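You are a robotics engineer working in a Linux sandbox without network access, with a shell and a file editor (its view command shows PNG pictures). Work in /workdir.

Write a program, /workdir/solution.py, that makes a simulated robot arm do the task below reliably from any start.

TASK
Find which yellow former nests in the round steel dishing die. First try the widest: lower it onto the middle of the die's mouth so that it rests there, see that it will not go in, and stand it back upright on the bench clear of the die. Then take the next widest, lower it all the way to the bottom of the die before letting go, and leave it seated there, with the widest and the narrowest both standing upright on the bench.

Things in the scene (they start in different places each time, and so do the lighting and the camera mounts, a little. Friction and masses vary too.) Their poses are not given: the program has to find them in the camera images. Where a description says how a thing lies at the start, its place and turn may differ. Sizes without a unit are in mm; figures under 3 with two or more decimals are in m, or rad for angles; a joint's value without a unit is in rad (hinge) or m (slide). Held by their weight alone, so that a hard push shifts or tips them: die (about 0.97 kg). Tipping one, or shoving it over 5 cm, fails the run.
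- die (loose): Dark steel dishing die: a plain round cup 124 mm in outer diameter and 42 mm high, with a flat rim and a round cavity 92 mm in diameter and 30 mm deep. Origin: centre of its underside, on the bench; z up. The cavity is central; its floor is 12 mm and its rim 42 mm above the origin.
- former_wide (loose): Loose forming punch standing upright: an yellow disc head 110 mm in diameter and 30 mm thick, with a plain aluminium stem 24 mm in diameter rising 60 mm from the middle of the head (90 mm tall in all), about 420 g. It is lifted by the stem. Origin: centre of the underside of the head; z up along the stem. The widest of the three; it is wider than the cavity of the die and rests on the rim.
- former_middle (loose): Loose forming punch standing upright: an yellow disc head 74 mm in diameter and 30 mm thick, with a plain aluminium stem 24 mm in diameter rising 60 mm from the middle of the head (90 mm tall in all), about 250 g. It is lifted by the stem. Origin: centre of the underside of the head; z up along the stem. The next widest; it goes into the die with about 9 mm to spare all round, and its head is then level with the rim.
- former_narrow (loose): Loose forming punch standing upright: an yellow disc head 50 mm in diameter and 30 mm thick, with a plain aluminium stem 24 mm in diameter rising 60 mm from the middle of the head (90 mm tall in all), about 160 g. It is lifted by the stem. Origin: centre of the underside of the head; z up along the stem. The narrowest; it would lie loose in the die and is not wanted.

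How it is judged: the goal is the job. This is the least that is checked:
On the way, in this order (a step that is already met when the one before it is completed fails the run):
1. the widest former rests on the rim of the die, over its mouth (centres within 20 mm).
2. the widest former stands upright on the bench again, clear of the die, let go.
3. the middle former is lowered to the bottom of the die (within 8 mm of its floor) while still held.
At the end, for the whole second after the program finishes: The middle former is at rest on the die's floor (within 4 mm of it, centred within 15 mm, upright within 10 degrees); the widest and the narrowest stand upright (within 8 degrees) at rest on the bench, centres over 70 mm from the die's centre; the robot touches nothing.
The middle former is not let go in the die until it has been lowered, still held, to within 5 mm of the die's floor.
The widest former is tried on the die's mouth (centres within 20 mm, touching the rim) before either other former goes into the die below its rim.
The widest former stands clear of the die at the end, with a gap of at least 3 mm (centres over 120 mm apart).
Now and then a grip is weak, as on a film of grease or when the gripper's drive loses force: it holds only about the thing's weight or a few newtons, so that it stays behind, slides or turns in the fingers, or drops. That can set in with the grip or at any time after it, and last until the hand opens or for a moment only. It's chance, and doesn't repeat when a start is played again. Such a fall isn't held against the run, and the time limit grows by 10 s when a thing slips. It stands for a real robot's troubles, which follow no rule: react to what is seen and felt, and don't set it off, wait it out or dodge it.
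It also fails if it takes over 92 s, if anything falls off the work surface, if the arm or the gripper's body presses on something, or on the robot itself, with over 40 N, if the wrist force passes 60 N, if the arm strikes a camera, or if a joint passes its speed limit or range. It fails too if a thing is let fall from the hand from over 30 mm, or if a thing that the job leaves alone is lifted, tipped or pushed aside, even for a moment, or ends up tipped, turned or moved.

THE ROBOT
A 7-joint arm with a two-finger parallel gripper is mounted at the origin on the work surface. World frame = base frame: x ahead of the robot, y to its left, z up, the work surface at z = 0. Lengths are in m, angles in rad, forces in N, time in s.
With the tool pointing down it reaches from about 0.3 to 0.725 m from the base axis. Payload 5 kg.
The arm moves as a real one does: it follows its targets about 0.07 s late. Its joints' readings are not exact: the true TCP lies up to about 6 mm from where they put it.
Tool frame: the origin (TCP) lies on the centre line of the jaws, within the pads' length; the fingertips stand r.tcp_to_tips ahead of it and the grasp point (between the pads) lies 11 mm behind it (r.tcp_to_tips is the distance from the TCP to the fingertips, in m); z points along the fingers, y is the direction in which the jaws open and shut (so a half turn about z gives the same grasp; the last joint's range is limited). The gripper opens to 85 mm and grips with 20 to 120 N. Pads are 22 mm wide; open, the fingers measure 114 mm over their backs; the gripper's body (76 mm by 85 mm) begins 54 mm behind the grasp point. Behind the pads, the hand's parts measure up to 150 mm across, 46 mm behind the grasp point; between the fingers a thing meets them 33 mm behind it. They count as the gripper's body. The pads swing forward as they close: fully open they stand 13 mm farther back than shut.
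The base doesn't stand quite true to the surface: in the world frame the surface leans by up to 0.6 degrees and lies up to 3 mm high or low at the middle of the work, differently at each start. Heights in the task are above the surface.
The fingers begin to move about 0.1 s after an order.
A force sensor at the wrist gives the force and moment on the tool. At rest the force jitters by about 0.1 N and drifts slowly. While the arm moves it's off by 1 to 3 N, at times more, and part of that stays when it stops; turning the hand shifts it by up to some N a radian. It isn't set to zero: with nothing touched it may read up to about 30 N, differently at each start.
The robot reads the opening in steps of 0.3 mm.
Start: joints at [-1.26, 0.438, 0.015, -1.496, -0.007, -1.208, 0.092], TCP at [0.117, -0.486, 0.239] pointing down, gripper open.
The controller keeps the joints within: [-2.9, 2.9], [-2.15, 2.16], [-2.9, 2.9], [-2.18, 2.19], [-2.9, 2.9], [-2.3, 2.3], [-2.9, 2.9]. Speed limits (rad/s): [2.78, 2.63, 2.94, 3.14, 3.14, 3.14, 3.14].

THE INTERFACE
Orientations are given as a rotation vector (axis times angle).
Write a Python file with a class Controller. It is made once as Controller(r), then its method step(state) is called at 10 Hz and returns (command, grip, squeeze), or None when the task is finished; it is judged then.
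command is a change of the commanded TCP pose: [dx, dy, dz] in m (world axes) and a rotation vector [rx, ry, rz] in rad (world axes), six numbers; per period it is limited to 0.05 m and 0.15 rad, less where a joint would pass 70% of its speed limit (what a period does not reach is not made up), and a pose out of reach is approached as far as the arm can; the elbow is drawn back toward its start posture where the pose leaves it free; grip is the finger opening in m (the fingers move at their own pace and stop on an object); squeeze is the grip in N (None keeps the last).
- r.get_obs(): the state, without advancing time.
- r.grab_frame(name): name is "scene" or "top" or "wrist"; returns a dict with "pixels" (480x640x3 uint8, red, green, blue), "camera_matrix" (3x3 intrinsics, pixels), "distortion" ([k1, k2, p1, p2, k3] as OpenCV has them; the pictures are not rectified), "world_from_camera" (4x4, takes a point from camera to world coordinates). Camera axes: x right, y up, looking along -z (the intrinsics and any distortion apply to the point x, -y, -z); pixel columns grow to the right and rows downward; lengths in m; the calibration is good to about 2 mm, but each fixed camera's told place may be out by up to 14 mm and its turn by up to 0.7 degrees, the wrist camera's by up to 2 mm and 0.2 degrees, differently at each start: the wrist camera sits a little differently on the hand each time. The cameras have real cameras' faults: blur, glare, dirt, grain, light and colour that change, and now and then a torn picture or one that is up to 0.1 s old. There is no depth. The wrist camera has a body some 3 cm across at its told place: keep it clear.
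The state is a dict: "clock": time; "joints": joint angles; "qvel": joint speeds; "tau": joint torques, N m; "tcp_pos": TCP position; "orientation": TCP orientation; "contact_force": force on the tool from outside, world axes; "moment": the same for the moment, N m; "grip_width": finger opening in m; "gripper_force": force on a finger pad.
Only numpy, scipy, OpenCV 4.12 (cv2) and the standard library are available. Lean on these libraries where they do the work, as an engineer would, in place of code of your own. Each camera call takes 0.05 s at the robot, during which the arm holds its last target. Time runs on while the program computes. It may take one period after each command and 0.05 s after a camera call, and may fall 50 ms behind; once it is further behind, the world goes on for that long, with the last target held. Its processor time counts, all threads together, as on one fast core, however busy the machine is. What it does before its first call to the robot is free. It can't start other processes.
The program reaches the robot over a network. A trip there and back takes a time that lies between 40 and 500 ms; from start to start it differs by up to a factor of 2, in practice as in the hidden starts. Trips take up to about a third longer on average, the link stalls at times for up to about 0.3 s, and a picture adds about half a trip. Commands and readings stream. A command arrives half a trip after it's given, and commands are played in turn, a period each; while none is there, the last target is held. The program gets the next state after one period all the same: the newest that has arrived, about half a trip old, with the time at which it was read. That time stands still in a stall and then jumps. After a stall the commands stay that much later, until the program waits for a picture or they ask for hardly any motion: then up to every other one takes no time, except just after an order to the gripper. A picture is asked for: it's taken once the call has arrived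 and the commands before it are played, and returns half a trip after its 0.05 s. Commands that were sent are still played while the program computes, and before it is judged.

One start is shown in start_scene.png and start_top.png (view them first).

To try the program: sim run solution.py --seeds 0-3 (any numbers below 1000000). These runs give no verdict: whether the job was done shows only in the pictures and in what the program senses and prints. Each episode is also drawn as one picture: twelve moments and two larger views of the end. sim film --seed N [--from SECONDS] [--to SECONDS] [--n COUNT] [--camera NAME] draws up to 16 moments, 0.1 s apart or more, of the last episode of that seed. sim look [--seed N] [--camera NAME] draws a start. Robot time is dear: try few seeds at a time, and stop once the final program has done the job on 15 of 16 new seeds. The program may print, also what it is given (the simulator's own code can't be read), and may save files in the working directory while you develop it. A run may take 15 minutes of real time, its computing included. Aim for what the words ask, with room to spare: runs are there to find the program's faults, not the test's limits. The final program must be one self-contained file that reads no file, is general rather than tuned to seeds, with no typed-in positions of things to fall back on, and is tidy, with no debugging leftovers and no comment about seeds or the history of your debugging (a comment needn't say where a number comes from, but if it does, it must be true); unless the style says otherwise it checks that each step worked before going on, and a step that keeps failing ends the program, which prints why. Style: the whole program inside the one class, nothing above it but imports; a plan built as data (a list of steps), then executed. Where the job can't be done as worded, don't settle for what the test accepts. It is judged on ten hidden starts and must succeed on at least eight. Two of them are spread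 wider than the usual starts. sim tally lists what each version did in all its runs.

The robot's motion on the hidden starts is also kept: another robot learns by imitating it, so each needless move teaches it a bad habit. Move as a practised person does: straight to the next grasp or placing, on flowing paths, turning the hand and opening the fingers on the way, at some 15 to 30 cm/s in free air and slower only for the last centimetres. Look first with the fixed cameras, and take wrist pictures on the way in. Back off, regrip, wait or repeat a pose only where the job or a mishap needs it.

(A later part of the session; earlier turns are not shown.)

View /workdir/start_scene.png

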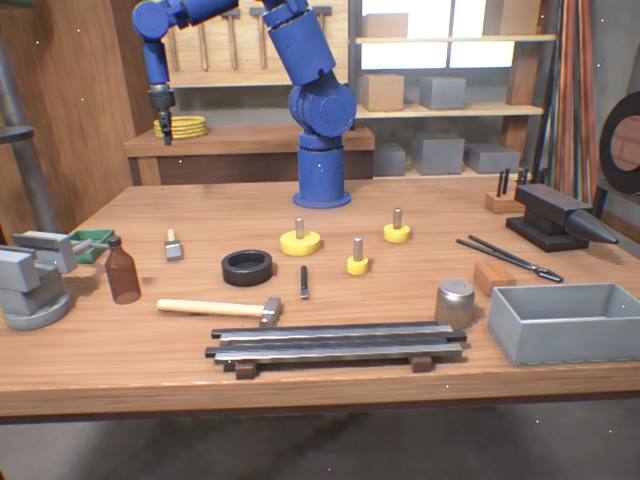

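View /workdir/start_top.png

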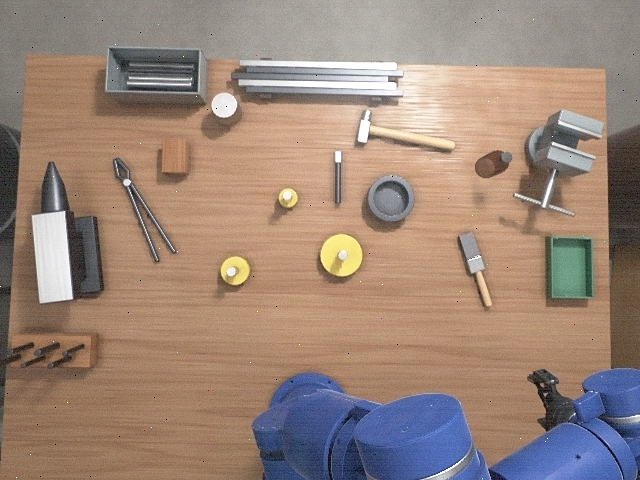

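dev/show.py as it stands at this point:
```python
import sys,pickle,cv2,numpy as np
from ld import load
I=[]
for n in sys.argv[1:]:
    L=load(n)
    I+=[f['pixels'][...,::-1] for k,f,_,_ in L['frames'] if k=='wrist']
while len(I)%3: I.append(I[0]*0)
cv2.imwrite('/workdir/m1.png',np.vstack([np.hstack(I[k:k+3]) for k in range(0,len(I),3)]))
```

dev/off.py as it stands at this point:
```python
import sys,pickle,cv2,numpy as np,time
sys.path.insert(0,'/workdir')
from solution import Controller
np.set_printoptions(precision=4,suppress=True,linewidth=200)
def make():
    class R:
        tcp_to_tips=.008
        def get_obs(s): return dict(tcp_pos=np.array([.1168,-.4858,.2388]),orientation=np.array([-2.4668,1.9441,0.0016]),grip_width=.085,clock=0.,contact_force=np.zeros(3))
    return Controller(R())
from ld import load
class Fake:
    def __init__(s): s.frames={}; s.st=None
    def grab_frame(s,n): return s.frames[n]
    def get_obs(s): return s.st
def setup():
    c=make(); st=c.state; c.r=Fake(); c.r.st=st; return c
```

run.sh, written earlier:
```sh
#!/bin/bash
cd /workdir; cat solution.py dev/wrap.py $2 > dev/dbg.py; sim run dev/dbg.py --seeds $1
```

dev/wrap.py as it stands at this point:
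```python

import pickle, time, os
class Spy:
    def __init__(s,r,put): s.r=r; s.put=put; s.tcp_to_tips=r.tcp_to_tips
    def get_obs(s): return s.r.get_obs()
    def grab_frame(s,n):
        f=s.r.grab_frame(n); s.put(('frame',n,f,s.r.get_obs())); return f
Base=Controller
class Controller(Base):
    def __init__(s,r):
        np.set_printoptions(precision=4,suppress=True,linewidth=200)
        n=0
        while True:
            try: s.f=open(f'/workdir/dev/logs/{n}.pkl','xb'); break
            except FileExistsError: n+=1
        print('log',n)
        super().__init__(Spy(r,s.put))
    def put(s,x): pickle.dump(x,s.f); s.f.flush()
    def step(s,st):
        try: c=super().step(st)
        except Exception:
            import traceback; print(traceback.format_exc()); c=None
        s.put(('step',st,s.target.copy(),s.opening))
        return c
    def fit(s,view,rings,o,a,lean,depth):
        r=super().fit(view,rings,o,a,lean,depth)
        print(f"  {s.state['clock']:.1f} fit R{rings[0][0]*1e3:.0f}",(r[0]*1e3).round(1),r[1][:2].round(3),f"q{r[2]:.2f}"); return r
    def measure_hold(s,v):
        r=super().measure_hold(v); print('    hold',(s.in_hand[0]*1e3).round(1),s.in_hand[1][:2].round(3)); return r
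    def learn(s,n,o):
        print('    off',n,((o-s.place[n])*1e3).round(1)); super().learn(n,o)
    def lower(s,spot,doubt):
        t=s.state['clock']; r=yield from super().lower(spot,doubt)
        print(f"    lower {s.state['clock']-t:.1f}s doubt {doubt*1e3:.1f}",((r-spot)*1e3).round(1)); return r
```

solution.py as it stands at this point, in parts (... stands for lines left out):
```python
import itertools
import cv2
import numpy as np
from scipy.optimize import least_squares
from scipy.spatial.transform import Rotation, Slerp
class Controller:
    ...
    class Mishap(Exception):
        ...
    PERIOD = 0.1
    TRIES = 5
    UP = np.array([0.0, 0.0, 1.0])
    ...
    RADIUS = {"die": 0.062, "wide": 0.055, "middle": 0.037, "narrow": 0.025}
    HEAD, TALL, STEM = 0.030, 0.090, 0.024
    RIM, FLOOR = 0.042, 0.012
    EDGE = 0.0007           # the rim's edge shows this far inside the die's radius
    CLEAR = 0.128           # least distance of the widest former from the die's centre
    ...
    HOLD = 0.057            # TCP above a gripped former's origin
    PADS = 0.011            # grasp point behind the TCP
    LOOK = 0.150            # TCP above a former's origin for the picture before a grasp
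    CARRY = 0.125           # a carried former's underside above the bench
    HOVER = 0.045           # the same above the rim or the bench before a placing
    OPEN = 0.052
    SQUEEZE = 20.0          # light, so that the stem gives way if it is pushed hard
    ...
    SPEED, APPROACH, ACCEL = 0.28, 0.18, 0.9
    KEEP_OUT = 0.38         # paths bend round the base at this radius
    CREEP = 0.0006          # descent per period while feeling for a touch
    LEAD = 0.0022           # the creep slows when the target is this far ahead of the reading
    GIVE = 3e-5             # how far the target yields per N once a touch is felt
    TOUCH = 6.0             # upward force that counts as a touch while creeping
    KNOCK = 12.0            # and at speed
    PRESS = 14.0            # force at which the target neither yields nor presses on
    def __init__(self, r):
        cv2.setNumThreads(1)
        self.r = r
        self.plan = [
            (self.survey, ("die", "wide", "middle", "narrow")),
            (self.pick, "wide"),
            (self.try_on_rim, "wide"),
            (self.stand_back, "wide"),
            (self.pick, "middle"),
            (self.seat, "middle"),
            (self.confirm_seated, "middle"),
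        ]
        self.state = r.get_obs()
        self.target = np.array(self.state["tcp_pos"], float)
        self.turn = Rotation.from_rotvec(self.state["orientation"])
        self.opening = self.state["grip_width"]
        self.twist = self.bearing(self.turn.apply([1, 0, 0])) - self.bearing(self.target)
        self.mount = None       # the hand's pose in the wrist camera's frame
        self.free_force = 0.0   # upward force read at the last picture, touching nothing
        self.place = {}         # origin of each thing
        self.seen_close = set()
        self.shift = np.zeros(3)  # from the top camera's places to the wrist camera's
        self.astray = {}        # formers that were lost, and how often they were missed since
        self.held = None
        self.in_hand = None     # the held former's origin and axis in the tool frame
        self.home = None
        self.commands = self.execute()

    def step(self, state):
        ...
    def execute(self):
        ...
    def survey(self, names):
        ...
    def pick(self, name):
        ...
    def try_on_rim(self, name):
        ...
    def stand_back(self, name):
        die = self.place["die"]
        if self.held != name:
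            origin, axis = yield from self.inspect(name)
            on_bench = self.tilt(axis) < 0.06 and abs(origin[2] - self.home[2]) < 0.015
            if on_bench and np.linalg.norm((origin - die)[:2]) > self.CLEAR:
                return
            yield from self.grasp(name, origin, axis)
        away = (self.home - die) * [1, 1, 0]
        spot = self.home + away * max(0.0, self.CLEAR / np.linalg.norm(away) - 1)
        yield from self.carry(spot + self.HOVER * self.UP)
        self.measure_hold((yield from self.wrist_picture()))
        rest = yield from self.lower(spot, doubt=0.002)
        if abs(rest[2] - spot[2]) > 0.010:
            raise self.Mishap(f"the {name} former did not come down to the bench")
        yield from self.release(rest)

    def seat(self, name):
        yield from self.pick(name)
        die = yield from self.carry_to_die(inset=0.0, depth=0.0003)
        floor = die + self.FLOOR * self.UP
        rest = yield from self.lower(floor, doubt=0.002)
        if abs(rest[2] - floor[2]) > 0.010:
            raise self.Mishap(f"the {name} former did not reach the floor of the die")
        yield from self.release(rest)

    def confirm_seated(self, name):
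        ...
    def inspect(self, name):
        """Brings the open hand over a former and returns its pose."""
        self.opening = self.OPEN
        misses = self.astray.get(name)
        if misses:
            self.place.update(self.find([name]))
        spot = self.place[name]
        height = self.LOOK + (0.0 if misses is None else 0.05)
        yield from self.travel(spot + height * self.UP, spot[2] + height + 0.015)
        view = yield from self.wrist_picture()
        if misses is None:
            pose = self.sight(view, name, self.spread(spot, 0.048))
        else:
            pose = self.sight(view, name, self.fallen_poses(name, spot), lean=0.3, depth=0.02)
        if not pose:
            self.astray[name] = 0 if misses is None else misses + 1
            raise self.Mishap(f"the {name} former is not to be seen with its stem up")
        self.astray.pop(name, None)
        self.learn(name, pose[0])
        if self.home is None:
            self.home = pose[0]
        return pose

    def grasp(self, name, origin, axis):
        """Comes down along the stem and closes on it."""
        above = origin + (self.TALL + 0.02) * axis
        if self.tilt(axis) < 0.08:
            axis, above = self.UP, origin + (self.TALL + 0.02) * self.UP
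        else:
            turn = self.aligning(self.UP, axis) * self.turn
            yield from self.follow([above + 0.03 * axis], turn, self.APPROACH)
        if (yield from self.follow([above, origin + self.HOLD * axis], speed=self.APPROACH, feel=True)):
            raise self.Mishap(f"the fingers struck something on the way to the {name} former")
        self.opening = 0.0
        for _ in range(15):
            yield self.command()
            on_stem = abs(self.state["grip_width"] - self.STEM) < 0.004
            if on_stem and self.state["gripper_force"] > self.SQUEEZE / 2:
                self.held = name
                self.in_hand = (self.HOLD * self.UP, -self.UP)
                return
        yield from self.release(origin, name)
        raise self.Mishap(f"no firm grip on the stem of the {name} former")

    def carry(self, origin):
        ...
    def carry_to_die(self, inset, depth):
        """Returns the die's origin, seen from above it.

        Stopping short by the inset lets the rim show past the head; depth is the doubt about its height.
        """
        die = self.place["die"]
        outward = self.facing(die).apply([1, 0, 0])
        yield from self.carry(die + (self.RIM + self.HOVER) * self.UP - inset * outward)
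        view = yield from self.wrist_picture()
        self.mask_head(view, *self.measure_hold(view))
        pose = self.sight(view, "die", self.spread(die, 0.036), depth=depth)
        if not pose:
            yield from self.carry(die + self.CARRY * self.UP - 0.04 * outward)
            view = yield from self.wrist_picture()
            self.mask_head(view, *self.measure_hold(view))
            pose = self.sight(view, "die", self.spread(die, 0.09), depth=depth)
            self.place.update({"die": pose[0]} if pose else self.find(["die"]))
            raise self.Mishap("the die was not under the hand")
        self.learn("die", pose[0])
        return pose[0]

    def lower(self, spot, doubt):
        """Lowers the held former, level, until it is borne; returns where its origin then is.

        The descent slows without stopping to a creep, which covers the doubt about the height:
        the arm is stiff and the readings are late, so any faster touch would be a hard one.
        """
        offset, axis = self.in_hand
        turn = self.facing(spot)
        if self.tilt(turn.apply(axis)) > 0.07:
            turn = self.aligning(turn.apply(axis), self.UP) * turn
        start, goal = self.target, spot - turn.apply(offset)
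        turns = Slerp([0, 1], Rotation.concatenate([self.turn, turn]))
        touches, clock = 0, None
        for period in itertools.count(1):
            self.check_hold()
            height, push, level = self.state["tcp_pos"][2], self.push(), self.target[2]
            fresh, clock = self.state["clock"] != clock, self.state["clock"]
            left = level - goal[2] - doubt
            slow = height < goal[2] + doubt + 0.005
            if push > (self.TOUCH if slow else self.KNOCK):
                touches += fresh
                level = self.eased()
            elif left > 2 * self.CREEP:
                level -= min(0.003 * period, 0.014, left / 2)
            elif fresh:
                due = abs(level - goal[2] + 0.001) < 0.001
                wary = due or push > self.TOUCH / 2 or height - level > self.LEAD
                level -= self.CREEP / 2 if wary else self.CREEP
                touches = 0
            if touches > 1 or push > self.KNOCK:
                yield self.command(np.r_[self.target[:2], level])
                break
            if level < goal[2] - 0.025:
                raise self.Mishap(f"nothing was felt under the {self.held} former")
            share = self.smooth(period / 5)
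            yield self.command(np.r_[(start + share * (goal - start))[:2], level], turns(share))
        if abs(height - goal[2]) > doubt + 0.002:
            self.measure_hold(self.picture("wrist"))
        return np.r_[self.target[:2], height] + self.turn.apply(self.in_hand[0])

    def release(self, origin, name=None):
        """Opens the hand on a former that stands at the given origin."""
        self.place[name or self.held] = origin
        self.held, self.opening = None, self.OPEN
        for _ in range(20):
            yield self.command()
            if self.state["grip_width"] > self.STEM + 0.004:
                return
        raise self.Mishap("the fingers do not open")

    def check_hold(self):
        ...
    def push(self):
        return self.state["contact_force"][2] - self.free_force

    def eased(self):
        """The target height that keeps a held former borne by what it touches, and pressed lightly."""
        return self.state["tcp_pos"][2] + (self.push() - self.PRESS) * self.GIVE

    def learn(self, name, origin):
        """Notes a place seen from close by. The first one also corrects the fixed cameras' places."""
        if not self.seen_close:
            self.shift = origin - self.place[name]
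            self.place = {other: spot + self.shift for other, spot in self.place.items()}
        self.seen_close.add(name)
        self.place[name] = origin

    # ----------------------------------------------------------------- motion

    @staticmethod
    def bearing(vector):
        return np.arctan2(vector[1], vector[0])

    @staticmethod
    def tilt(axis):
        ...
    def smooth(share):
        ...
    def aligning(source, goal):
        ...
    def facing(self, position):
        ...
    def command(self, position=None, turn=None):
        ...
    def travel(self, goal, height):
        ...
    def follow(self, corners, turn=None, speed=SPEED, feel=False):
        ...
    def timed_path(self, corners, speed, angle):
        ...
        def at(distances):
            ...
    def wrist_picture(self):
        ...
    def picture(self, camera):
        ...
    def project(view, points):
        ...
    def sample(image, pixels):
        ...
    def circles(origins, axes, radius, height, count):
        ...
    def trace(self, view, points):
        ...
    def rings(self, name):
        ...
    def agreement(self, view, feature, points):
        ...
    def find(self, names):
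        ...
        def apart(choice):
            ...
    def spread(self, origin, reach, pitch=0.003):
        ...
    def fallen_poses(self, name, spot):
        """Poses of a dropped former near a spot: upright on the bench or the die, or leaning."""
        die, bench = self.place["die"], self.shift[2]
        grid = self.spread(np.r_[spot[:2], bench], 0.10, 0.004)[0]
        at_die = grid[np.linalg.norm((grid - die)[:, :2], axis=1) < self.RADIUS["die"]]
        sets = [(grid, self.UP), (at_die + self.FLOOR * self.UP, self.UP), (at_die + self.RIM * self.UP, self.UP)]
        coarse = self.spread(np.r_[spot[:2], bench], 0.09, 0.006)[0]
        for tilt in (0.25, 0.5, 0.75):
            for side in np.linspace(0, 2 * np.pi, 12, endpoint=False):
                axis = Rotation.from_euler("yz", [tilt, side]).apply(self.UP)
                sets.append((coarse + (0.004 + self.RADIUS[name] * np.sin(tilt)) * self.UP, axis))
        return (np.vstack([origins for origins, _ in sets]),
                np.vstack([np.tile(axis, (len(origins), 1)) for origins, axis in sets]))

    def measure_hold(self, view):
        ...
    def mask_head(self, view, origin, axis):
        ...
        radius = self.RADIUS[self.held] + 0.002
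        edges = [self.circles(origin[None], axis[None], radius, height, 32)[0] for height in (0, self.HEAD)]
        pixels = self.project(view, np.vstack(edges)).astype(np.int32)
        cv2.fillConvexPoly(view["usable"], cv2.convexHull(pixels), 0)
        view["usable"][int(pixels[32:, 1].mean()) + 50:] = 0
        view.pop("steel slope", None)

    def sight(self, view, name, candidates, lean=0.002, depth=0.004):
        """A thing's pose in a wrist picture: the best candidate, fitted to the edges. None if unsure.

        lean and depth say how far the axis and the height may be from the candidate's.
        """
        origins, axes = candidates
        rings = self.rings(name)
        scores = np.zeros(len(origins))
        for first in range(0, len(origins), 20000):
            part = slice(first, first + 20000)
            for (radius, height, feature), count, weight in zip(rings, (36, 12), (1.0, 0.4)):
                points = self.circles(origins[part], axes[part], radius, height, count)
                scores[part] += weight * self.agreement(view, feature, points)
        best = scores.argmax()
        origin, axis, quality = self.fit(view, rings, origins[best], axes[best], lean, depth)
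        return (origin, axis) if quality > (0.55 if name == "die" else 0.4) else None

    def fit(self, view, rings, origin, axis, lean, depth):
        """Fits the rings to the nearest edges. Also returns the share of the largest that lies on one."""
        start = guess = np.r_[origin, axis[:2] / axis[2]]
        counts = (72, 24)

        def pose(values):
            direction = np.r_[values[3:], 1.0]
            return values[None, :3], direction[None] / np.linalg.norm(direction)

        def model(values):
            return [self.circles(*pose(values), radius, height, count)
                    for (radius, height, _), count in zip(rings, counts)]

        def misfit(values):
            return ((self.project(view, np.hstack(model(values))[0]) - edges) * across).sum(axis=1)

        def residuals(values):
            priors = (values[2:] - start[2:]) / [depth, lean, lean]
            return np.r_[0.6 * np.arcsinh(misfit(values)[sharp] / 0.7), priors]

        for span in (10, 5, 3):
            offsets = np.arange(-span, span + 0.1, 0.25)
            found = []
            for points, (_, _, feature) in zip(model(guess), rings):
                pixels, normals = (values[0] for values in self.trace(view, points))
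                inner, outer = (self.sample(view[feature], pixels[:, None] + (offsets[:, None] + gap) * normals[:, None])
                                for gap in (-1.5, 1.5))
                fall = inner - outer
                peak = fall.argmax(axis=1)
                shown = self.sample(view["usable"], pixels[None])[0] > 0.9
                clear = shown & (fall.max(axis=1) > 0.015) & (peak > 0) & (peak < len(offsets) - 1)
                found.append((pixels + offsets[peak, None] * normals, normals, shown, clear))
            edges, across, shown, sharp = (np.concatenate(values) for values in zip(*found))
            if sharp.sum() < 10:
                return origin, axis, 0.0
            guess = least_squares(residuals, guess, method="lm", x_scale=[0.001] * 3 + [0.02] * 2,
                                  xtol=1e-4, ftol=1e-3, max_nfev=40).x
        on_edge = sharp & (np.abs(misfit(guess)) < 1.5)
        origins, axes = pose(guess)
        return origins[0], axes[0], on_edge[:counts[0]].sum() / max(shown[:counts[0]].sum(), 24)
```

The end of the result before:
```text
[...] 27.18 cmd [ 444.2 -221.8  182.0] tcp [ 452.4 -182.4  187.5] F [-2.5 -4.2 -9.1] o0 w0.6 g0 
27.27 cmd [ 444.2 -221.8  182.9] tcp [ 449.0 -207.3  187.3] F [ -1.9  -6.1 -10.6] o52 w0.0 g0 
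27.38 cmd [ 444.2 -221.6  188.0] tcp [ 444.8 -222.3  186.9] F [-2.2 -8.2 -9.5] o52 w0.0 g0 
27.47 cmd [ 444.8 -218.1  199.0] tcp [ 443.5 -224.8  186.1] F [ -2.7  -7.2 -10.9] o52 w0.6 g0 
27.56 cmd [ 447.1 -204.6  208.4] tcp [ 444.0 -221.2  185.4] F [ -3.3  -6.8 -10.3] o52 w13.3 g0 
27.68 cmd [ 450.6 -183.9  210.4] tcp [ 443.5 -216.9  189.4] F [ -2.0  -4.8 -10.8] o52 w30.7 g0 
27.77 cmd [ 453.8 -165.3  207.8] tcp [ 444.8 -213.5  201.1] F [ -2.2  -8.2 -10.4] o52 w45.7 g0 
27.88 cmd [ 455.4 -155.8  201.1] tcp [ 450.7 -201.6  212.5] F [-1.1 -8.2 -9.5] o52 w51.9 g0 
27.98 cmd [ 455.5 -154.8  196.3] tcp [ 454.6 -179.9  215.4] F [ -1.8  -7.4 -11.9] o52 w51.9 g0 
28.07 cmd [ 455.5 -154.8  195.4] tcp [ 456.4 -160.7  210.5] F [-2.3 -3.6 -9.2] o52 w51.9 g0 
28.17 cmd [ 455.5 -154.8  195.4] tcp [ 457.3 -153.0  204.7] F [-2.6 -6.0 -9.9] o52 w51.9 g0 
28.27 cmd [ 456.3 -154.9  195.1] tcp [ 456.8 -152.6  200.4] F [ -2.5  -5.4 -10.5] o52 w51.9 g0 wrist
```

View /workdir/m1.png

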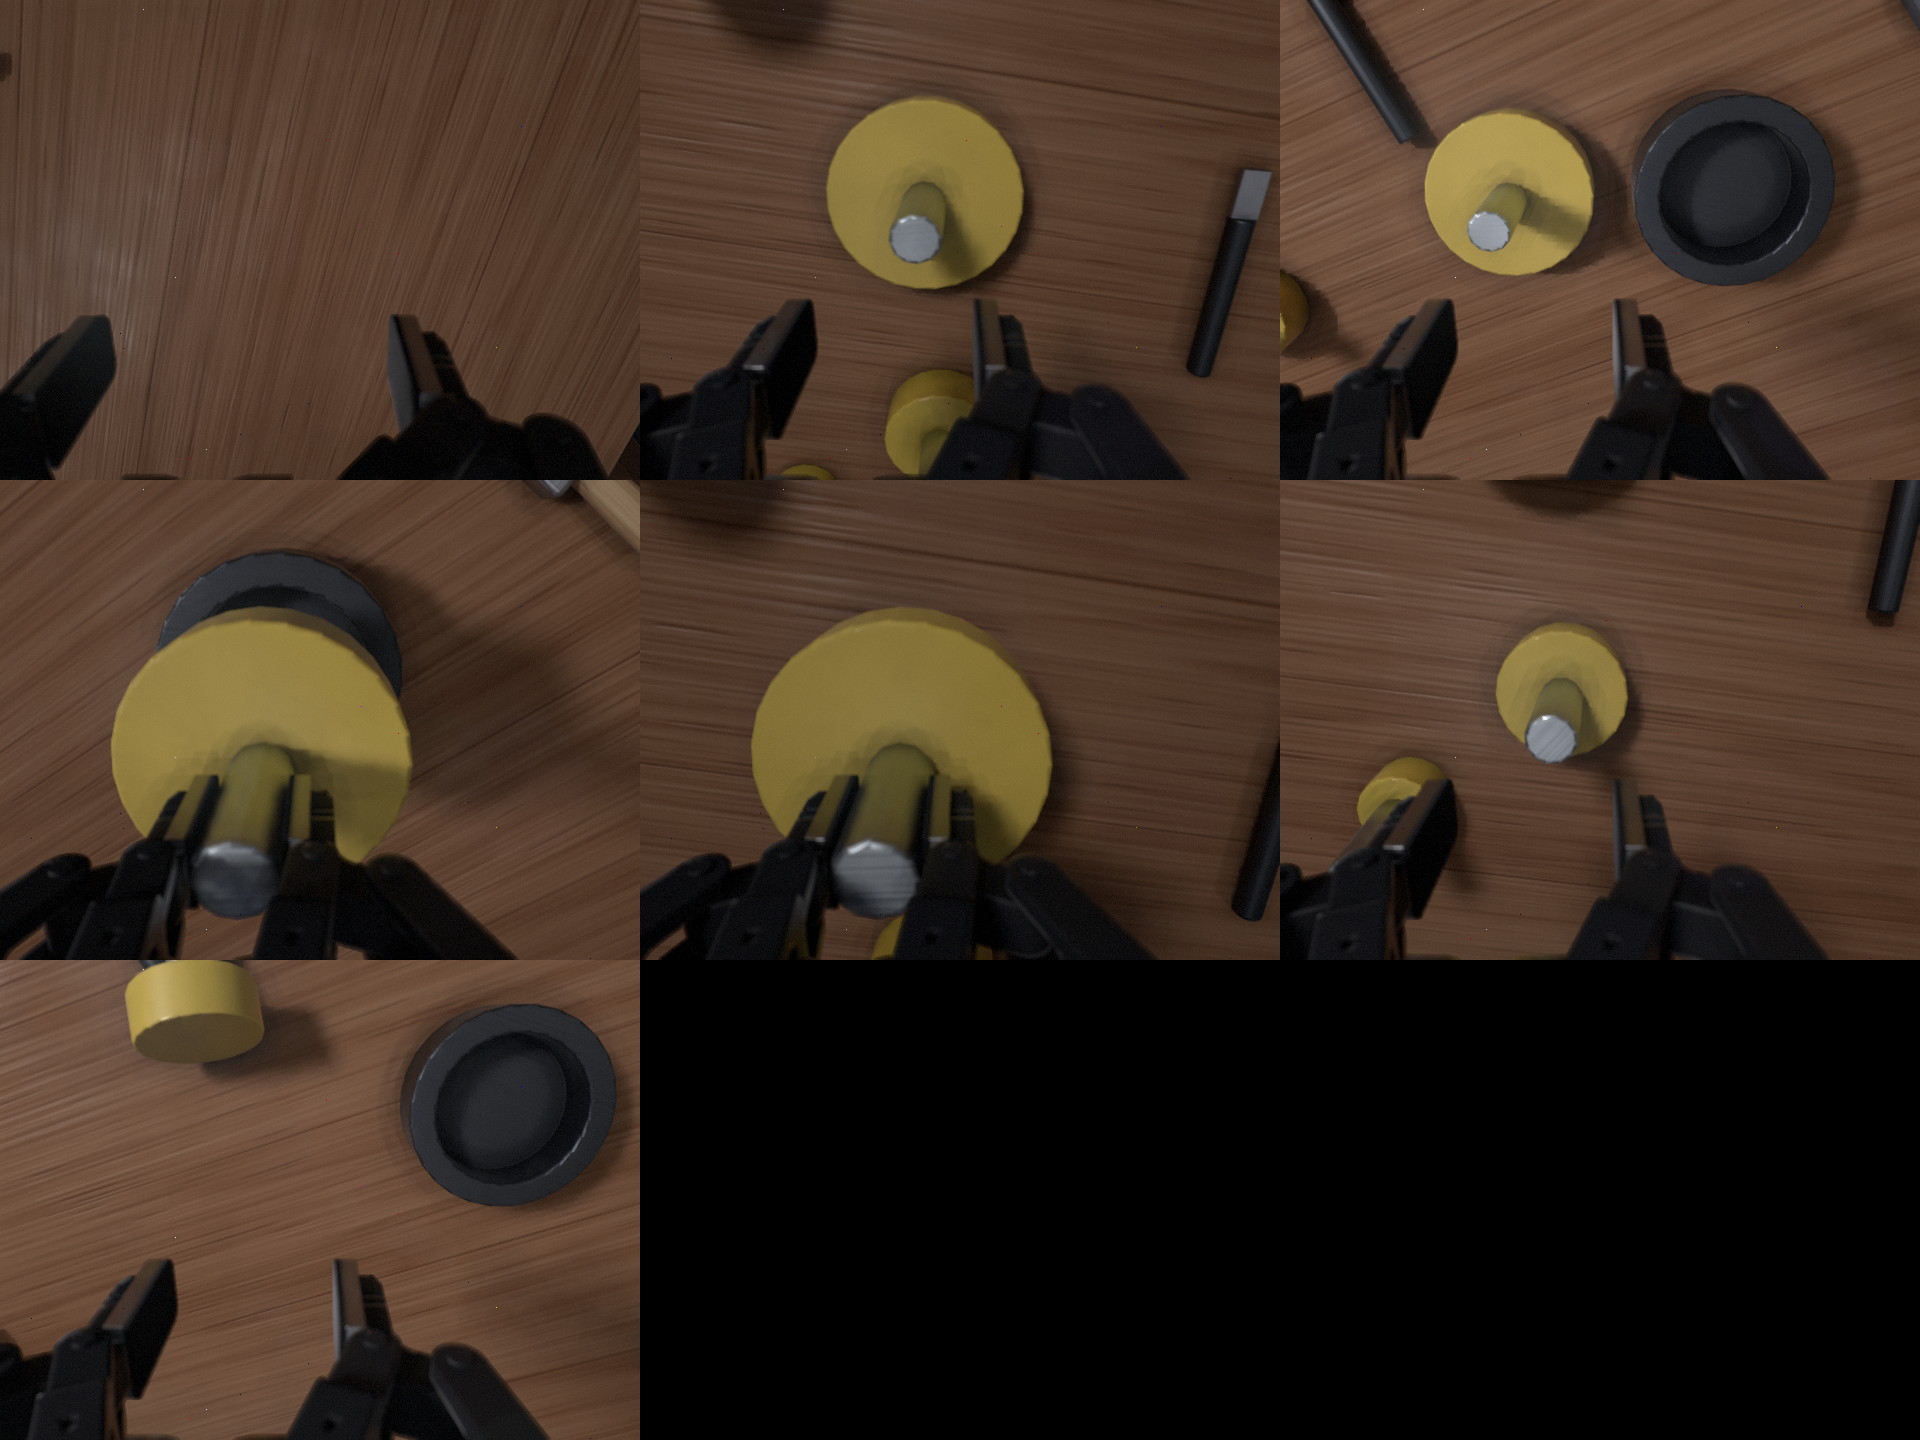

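```bash
cd /workdir; python3 - <<'E'
s=open('solution.py').read()
def rep(a,b):
    global s
    assert a in s,a
    s=s.replace(a,b)
rep('''        return (origin, axis) if quality > (0.55 if name == "die" else 0.4) else None
''','''        if name == self.held:
            enough = 0.4  # the hand hides part of it
        else:
            enough = 0.55 if self.tilt(axis) < 0.15 else 0.7
        return (origin, axis) if quality > enough else None
''')
rep("for tilt in (0.25, 0.5, 0.75):","for tilt in (0.2, 0.4, 0.6):")
rep("slow = height < goal[2] + doubt + 0.005","slow = height < goal[2] + doubt + 0.002")
a=s.index('    def learn(');b=s.index('    # ----------------------------------------------------------------- motion')
s=s[:a]+s[b:]
rep('''        self.learn(name, pose[0])
        if self.home is None:
            self.home = pose[0]
''','''        if self.home is None:  # the first close look also corrects the fixed cameras' places
            self.home, self.shift = pose[0], pose[0] - spot
            self.place = {other: place + self.shift for other, place in self.place.items()}
        self.place[name] = pose[0]
''')
rep('self.learn("die", pose[0])','self.place["die"] = pose[0]')
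rep("        self.seen_close = set()\n","")
rep("        self.home = None\n","        self.home = None        # where the first former was picked up\n")
rep('''        above = origin + (self.TALL + 0.02) * axis
        if self.tilt(axis) < 0.08:
            axis, above = self.UP, origin + (self.TALL + 0.02) * self.UP
        else:
            turn = self.aligning(self.UP, axis) * self.turn
            yield from self.follow([above + 0.03 * axis], turn, self.APPROACH)
''','''        leaning = self.tilt(axis) > 0.08
        axis = axis if leaning else self.UP
        above = origin + (self.TALL + 0.02) * axis
        if leaning:
            turn = self.aligning(self.UP, axis) * self.turn
            yield from self.follow([above + 0.03 * axis], turn, self.APPROACH)
''')
rep('''    def release(self, origin, name=None):
        """Opens the hand on a former that stands at the given origin."""
        self.place[name or self.held] = origin''','''    def release(self, name, origin):
        """Opens the hand on a former that stands at the given origin."""
        self.place[name] = origin''')
rep("self.release(origin, name)","self.release(name, origin)")
rep("self.release(rest)","self.release(name, rest)")
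rep('''            raise self.Mishap(f"the {name} former is not to be seen with its stem up")''','''            raise self.Mishap(f"the {name} former is out of sight or has toppled")''')
open('solution.py','w').write(s)
w=open('dev/wrap.py').read()
a=w.index('    def learn(');b=w.index('    def lower(');open('dev/wrap.py','w').write(w[:a]+w[b:])
E
cat > dev/lean.py <<'E'
B2=Controller
class Controller(B2):
    done=()
    def lower(s,spot,doubt):
        if s.held not in s.done:
            n=s.held; s.done+=(n,); die=s.place['die']
            if n=='wide':
                m=s.place['middle']; d=(die-m)*[1,1,0]; d/=np.linalg.norm(d); p=m+d*.074+[0,0,.036]
                yield from s.carry(p+[0,0,.06])
            else: p=die+[0,.016,.044]
            g=p-s.turn.apply(s.in_hand[0])
            yield from s.follow([np.r_[g[:2],s.target[2]],g],speed=.1)
            s.opening=.085
            for _ in range(12): yield s.command()
            s.held=None; s.place[n]=np.r_[p[:2],die[2]]; s.astray[n]=0
            yield from s.follow([s.target+[0,0,.08]])
            raise s.Mishap('staged')
        return (yield from super().lower(spot,doubt))
E
dev/run.sh 24 dev/lean.py; python3 dev/show.py 16
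```

View /workdir/m1.png

```text
seed 24: stopped at 50.69 s: the force at the wrist passed 60 N (50.69 s, 0.88 s of it while the program computed)
  peaks (forces smoothed over 0.04 s; joint_speed as a share of its limit): {'wrist_N': 77.76, 'joint_speed': 0.29}
  printed:
    log 16
      3.9 fit R55 [509.2 -59.8  -0.7] [ 0. -0.] q1.00
      7.9 fit R55 [ 418.1 -316.5   85.3] [0.004 0.001] q0.64
        hold [ 2.  -1.8 56.7] [-0.001 -0.002]
      7.9 fit R61 [ 422.2 -325.8   -4.1] [-0. -0.] q1.00
    13.2 s, try_on_rim: staged
      14.4 fit R55 [577.1 124.4  18.1] [-0.06  -0.303] q0.69
    14.4 s, try_on_rim: the wide former is out of sight or has toppled
      15.9 fit R55 [576.2 123.8  17.3] [ 0.086 -0.192] q0.74
    18.5 s, try_on_rim: the wide former slipped out of the fingers
      19.9 fit R55 [564.1 118.   17.1] [ 0.036 -0.165] q0.72
      25.4 fit R55 [ 405.2 -315.9   78. ] [ 0.106 -0.096] q0.44
        hold [-3.7 -2.9 62.3] [0.143 0.014]
      25.4 fit R61 [ 422.2 -325.7   -4.4] [0. 0.] q1.00
    26.1 s, try_on_rim: the wide former slipped out of the fingers
      27.5 fit R55 [ 395.6 -301.7   39.8] [-0.002 -0.005] q0.88
      30.6 fit R55 [ 410.1 -314.6   80.3] [0.011 0.001] q0.65
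        hold [-1.6 -1.6 59.7] [ 0.01  -0.008]
      30.6 fit R61 [ 422.  -325.6   -4.8] [-0. -0.] q1.00
        lower 2.0s doubt 3.0 [0.  0.  1.4]
    The wide former rests on the rim and will not go in.
      35.4 fit R55 [510.2 -60.8  45.6] [-0.    -0.007] q0.69
        hold [-1.4 -2.1 60.3] [0.004 0.007]
        lower 2.1s doubt 2.0 [ 0.   0.  -0.7]
      40.0 fit R37 [600.5 192.8   1.4] [-0.001  0.   ] q0.79
      44.9 fit R37 [ 425.8 -322.8   82.7] [-0.006  0.005] q0.51
        hold [ 1.9 -1.6 56.2] [-0.011 -0.004]
      44.9 fit R61 [ 422.1 -325.8   -3.6] [-0. -0.] q0.96
    47.9 s, seat: staged
      48.8 fit R37 [ 418.1 -323.6   17.6] [0.189 0.087] q0.78
seed 24 drawn, picture: /workdir/pics/film_19_24.png
1 run
```

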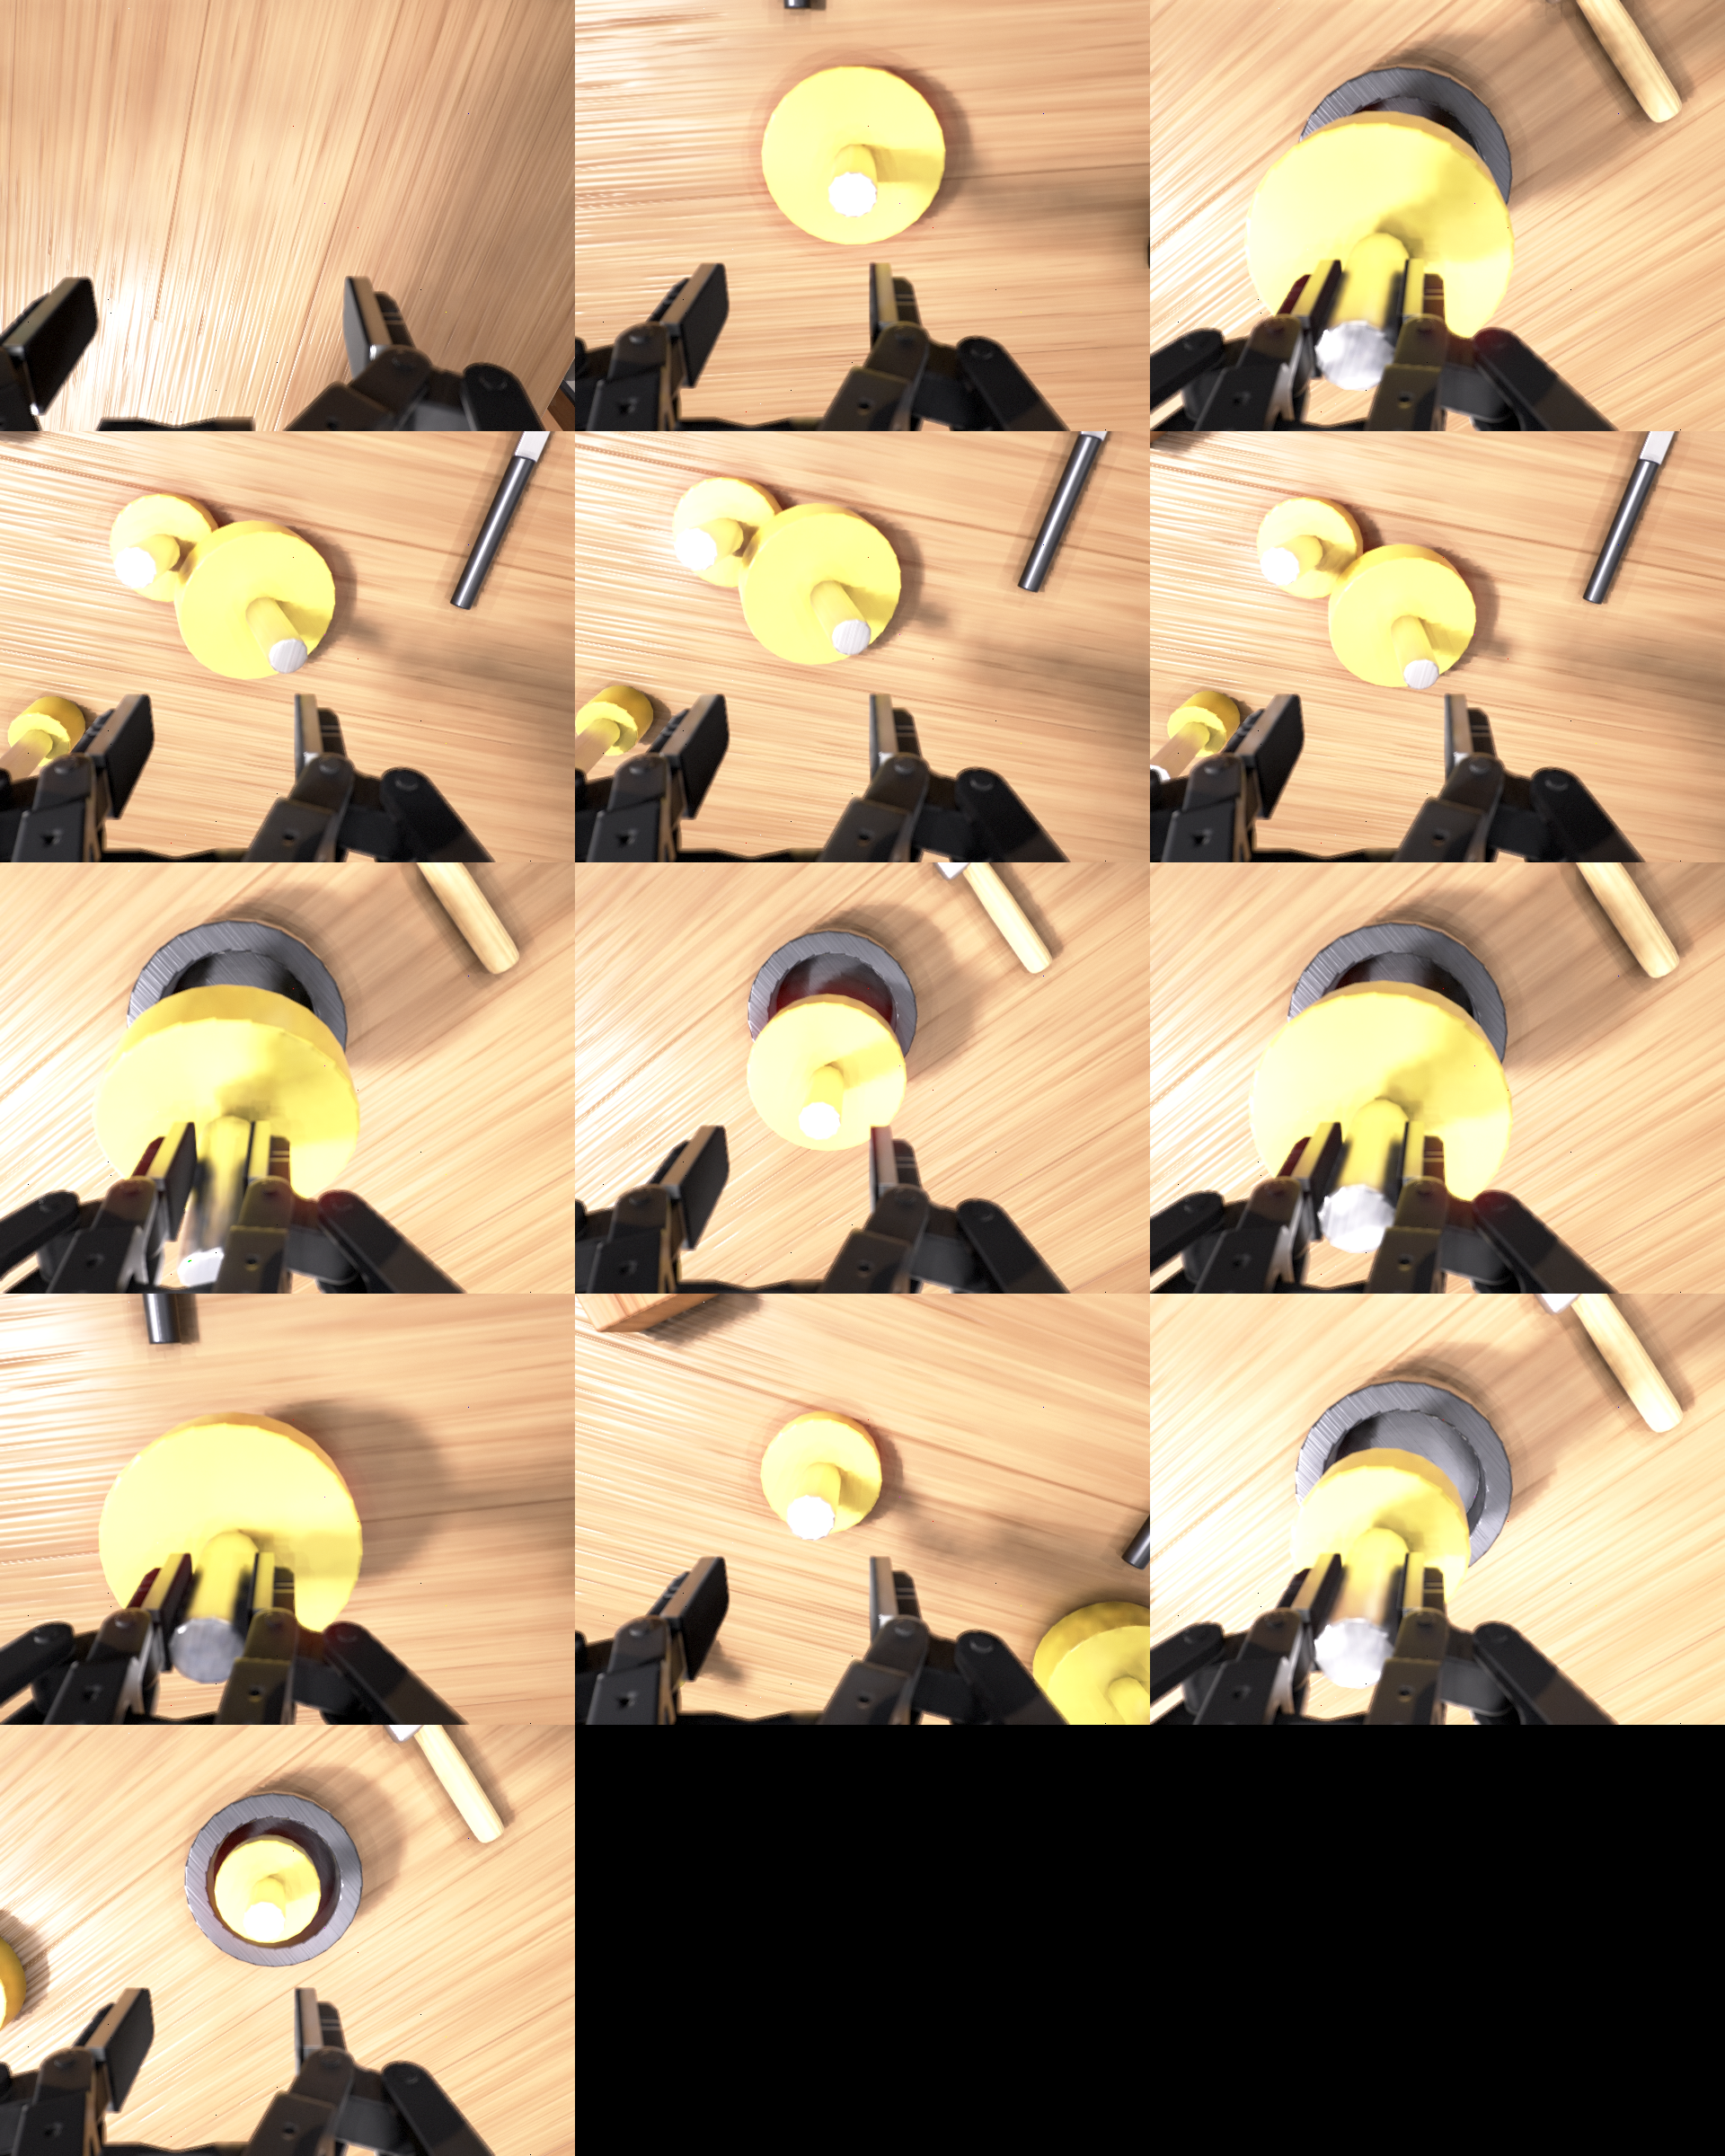

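```bash
cd /workdir; python3 - <<'E'
s=open('solution.py').read()
def rep(a,b):
    global s
    assert a in s,a
    s=s.replace(a,b)
a=s.index('    def sight(');b=s.index('    def fit(')
s=s[:a]+'''    def sight(self, view, name, candidates, lean=0.002, depth=0.004):
        """A thing's pose in a wrist picture, or None if its outline does not bear it out."""
        origin, axis, shares = self.match(view, name, candidates, lean, depth)
        enough = 0.4 if name == self.held else 0.55  # the hand hides part of a held one
        return (origin, axis) if shares[0] > enough else None

    def sight_fallen(self, view, name, spot):
        """The same for a dropped former. The head gives its place and the stem's top its lean."""
        origin, axis, _ = self.match(view, name, self.fallen_poses(name, spot), 0.3, 0.02)
        axes = self.spread(self.UP, 0.75, 0.025)[0]
        axes /= np.linalg.norm(axes, axis=1, keepdims=True)
        origin, axis, shares = self.match(view, name, (origin + self.HEAD * (axis - axes), axes), 0.1, 0.02, 2.0)
        return (origin, axis) if min(shares) > 0.55 else None

    def match(self, view, name, candidates, lean, depth, stem_weight=0.4):
        """Fits the best of the candidate poses. lean and depth say how far its axis and height may move."""
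        origins, axes = candidates
        rings = self.rings(name)
        scores = np.zeros(len(origins))
        for first in range(0, len(origins), 20000):
            part = slice(first, first + 20000)
            for (radius, height, feature), count, weight in zip(rings, (36, 12), (1.0, stem_weight)):
                points = self.circles(origins[part], axes[part], radius, height, count)
                scores[part] += weight * self.agreement(view, feature, points)
        best = scores.argmax()
        return self.fit(view, rings, origins[best], axes[best], lean, depth)

'''+s[b:]
rep("self.sight(view, name, self.fallen_poses(name, spot), lean=0.3, depth=0.02)","self.sight_fallen(view, name, spot)")
rep("Also returns the share of the largest that lies on one.","Also returns the share of each that lies on one.")
rep("return origin, axis, 0.0","return origin, axis, [0.0]")
rep('''        return origins[0], axes[0], on_edge[:counts[0]].sum() / max(shown[:counts[0]].sum(), 24)
''','''        parts = (slice(counts[0]), slice(counts[0], None))[:len(rings)]
        return origins[0], axes[0], [on_edge[part].sum() / max(shown[part].sum(), 24) for part in parts]
''')
rep('''        if (yield from self.follow([above, origin + self.HOLD * axis], speed=self.APPROACH, feel=True)):''','''        speed = self.APPROACH / 3 if leaning else self.APPROACH
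        if (yield from self.follow([above, origin + self.HOLD * axis], speed=speed, feel=True)):''')
open('solution.py','w').write(s)
E
sed -i 's/f"q{r\[2\]:.2f}"/np.round(r[2],2)/' dev/wrap.py
cd dev; cat > t6.py <<'E'
from off import *
I=[]
for n,i,name,spot,die in((16,3,'wide',(.56,.13),(.422,-.326)),(16,4,'wide',(.56,.13),(.422,-.326)),(16,5,'wide',(.56,.13),(.422,-.326)),(16,7,'wide',(.41,-.31),(.422,-.326)),(16,12,'middle',(.42,-.31),(.422,-.326)),(14,3,'wide',(.358,-.357),(.43,-.357)),(14,8,'middle',(.41,-.36),(.43,-.357)),(14,9,'middle',(.41,-.36),(.43,-.357)),(14,11,'middle',(.45,-.36),(.43,-.357)),(15,2,'wide',(.48,-.19),(.435,-.292)),(15,6,'middle',(.455,-.155),(.435,-.292)),(6,5,'middle',(.475,.03),(.596,-.18))):
    c=setup();f=[x[1] for x in load(n)['frames'] if x[0]=='wrist'][i];c.r.frames={'wrist':f};v=c.picture('wrist');c.place={'die':np.r_[die,0]}
    of=c.fit;R=[]
    def fit(*a): R.append(of(*a));return R[-1]
    c.fit=fit;p=c.sight_fallen(v,name,np.r_[spot,0]);o,a,q=R[-1];print(n,i,p is not None,o,a,np.round(q,2))
    im=f['pixels'][...,::-1].copy()
    for r,h,_ in c.rings(name): cv2.polylines(im,[c.project(v,c.circles(o[None],a[None],r,h,40))[0].round().astype('i4')],True,(255,0,0) if p else (0,0,255),1)
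    I.append(im[:360,80:560])
cv2.imwrite('../m1.png',np.vstack([np.hstack(I[k:k+4]) for k in range(0,12,4)]))
E
python3 t6.py
```

View /workdir/m1.png

```text
16 3 True [0.5779 0.1245 0.0195] [-0.0962 -0.3303  0.939 ] [0.72 0.75]
16 4 True [0.578  0.1245 0.0198] [-0.0974 -0.3305  0.9388] [0.78 0.75]
16 5 True [0.5641 0.118  0.0172] [-0.1478 -0.2559  0.9553] [0.69 0.75]
16 7 True [ 0.3956 -0.3017  0.0398] [-0.0015 -0.0057  1.    ] [0.88 0.92]
16 12 True [ 0.4208 -0.3196  0.0116] [-0.0025 -0.0044  1.    ] [0.9  0.88]
14 3 False [ 0.3019 -0.3605  0.0057] [0.0135 0.0212 0.9997] [0.9  0.54]
14 8 False [ 0.4298 -0.3608  0.0418] [0.4075 0.0512 0.9118] [0.35 0.21]
14 9 False [ 0.4293 -0.3613  0.0438] [0.4084 0.0514 0.9113] [0.38 0.21]
14 11 False [ 0.433  -0.3638  0.0492] [0.535  0.1845 0.8245] [0.32 0.17]
15 2 True [ 0.485  -0.1607 -0.003 ] [0.0064 0.0145 0.9999] [0.97 0.83]
15 6 False [ 0.5695 -0.13    0.0184] [-0.6183 -0.1983  0.7605] [0.4  0.12]
6 5 True [ 0.4751  0.0294 -0.004 ] [-0.0026 -0.0008  1.    ] [0.99 0.96]
```

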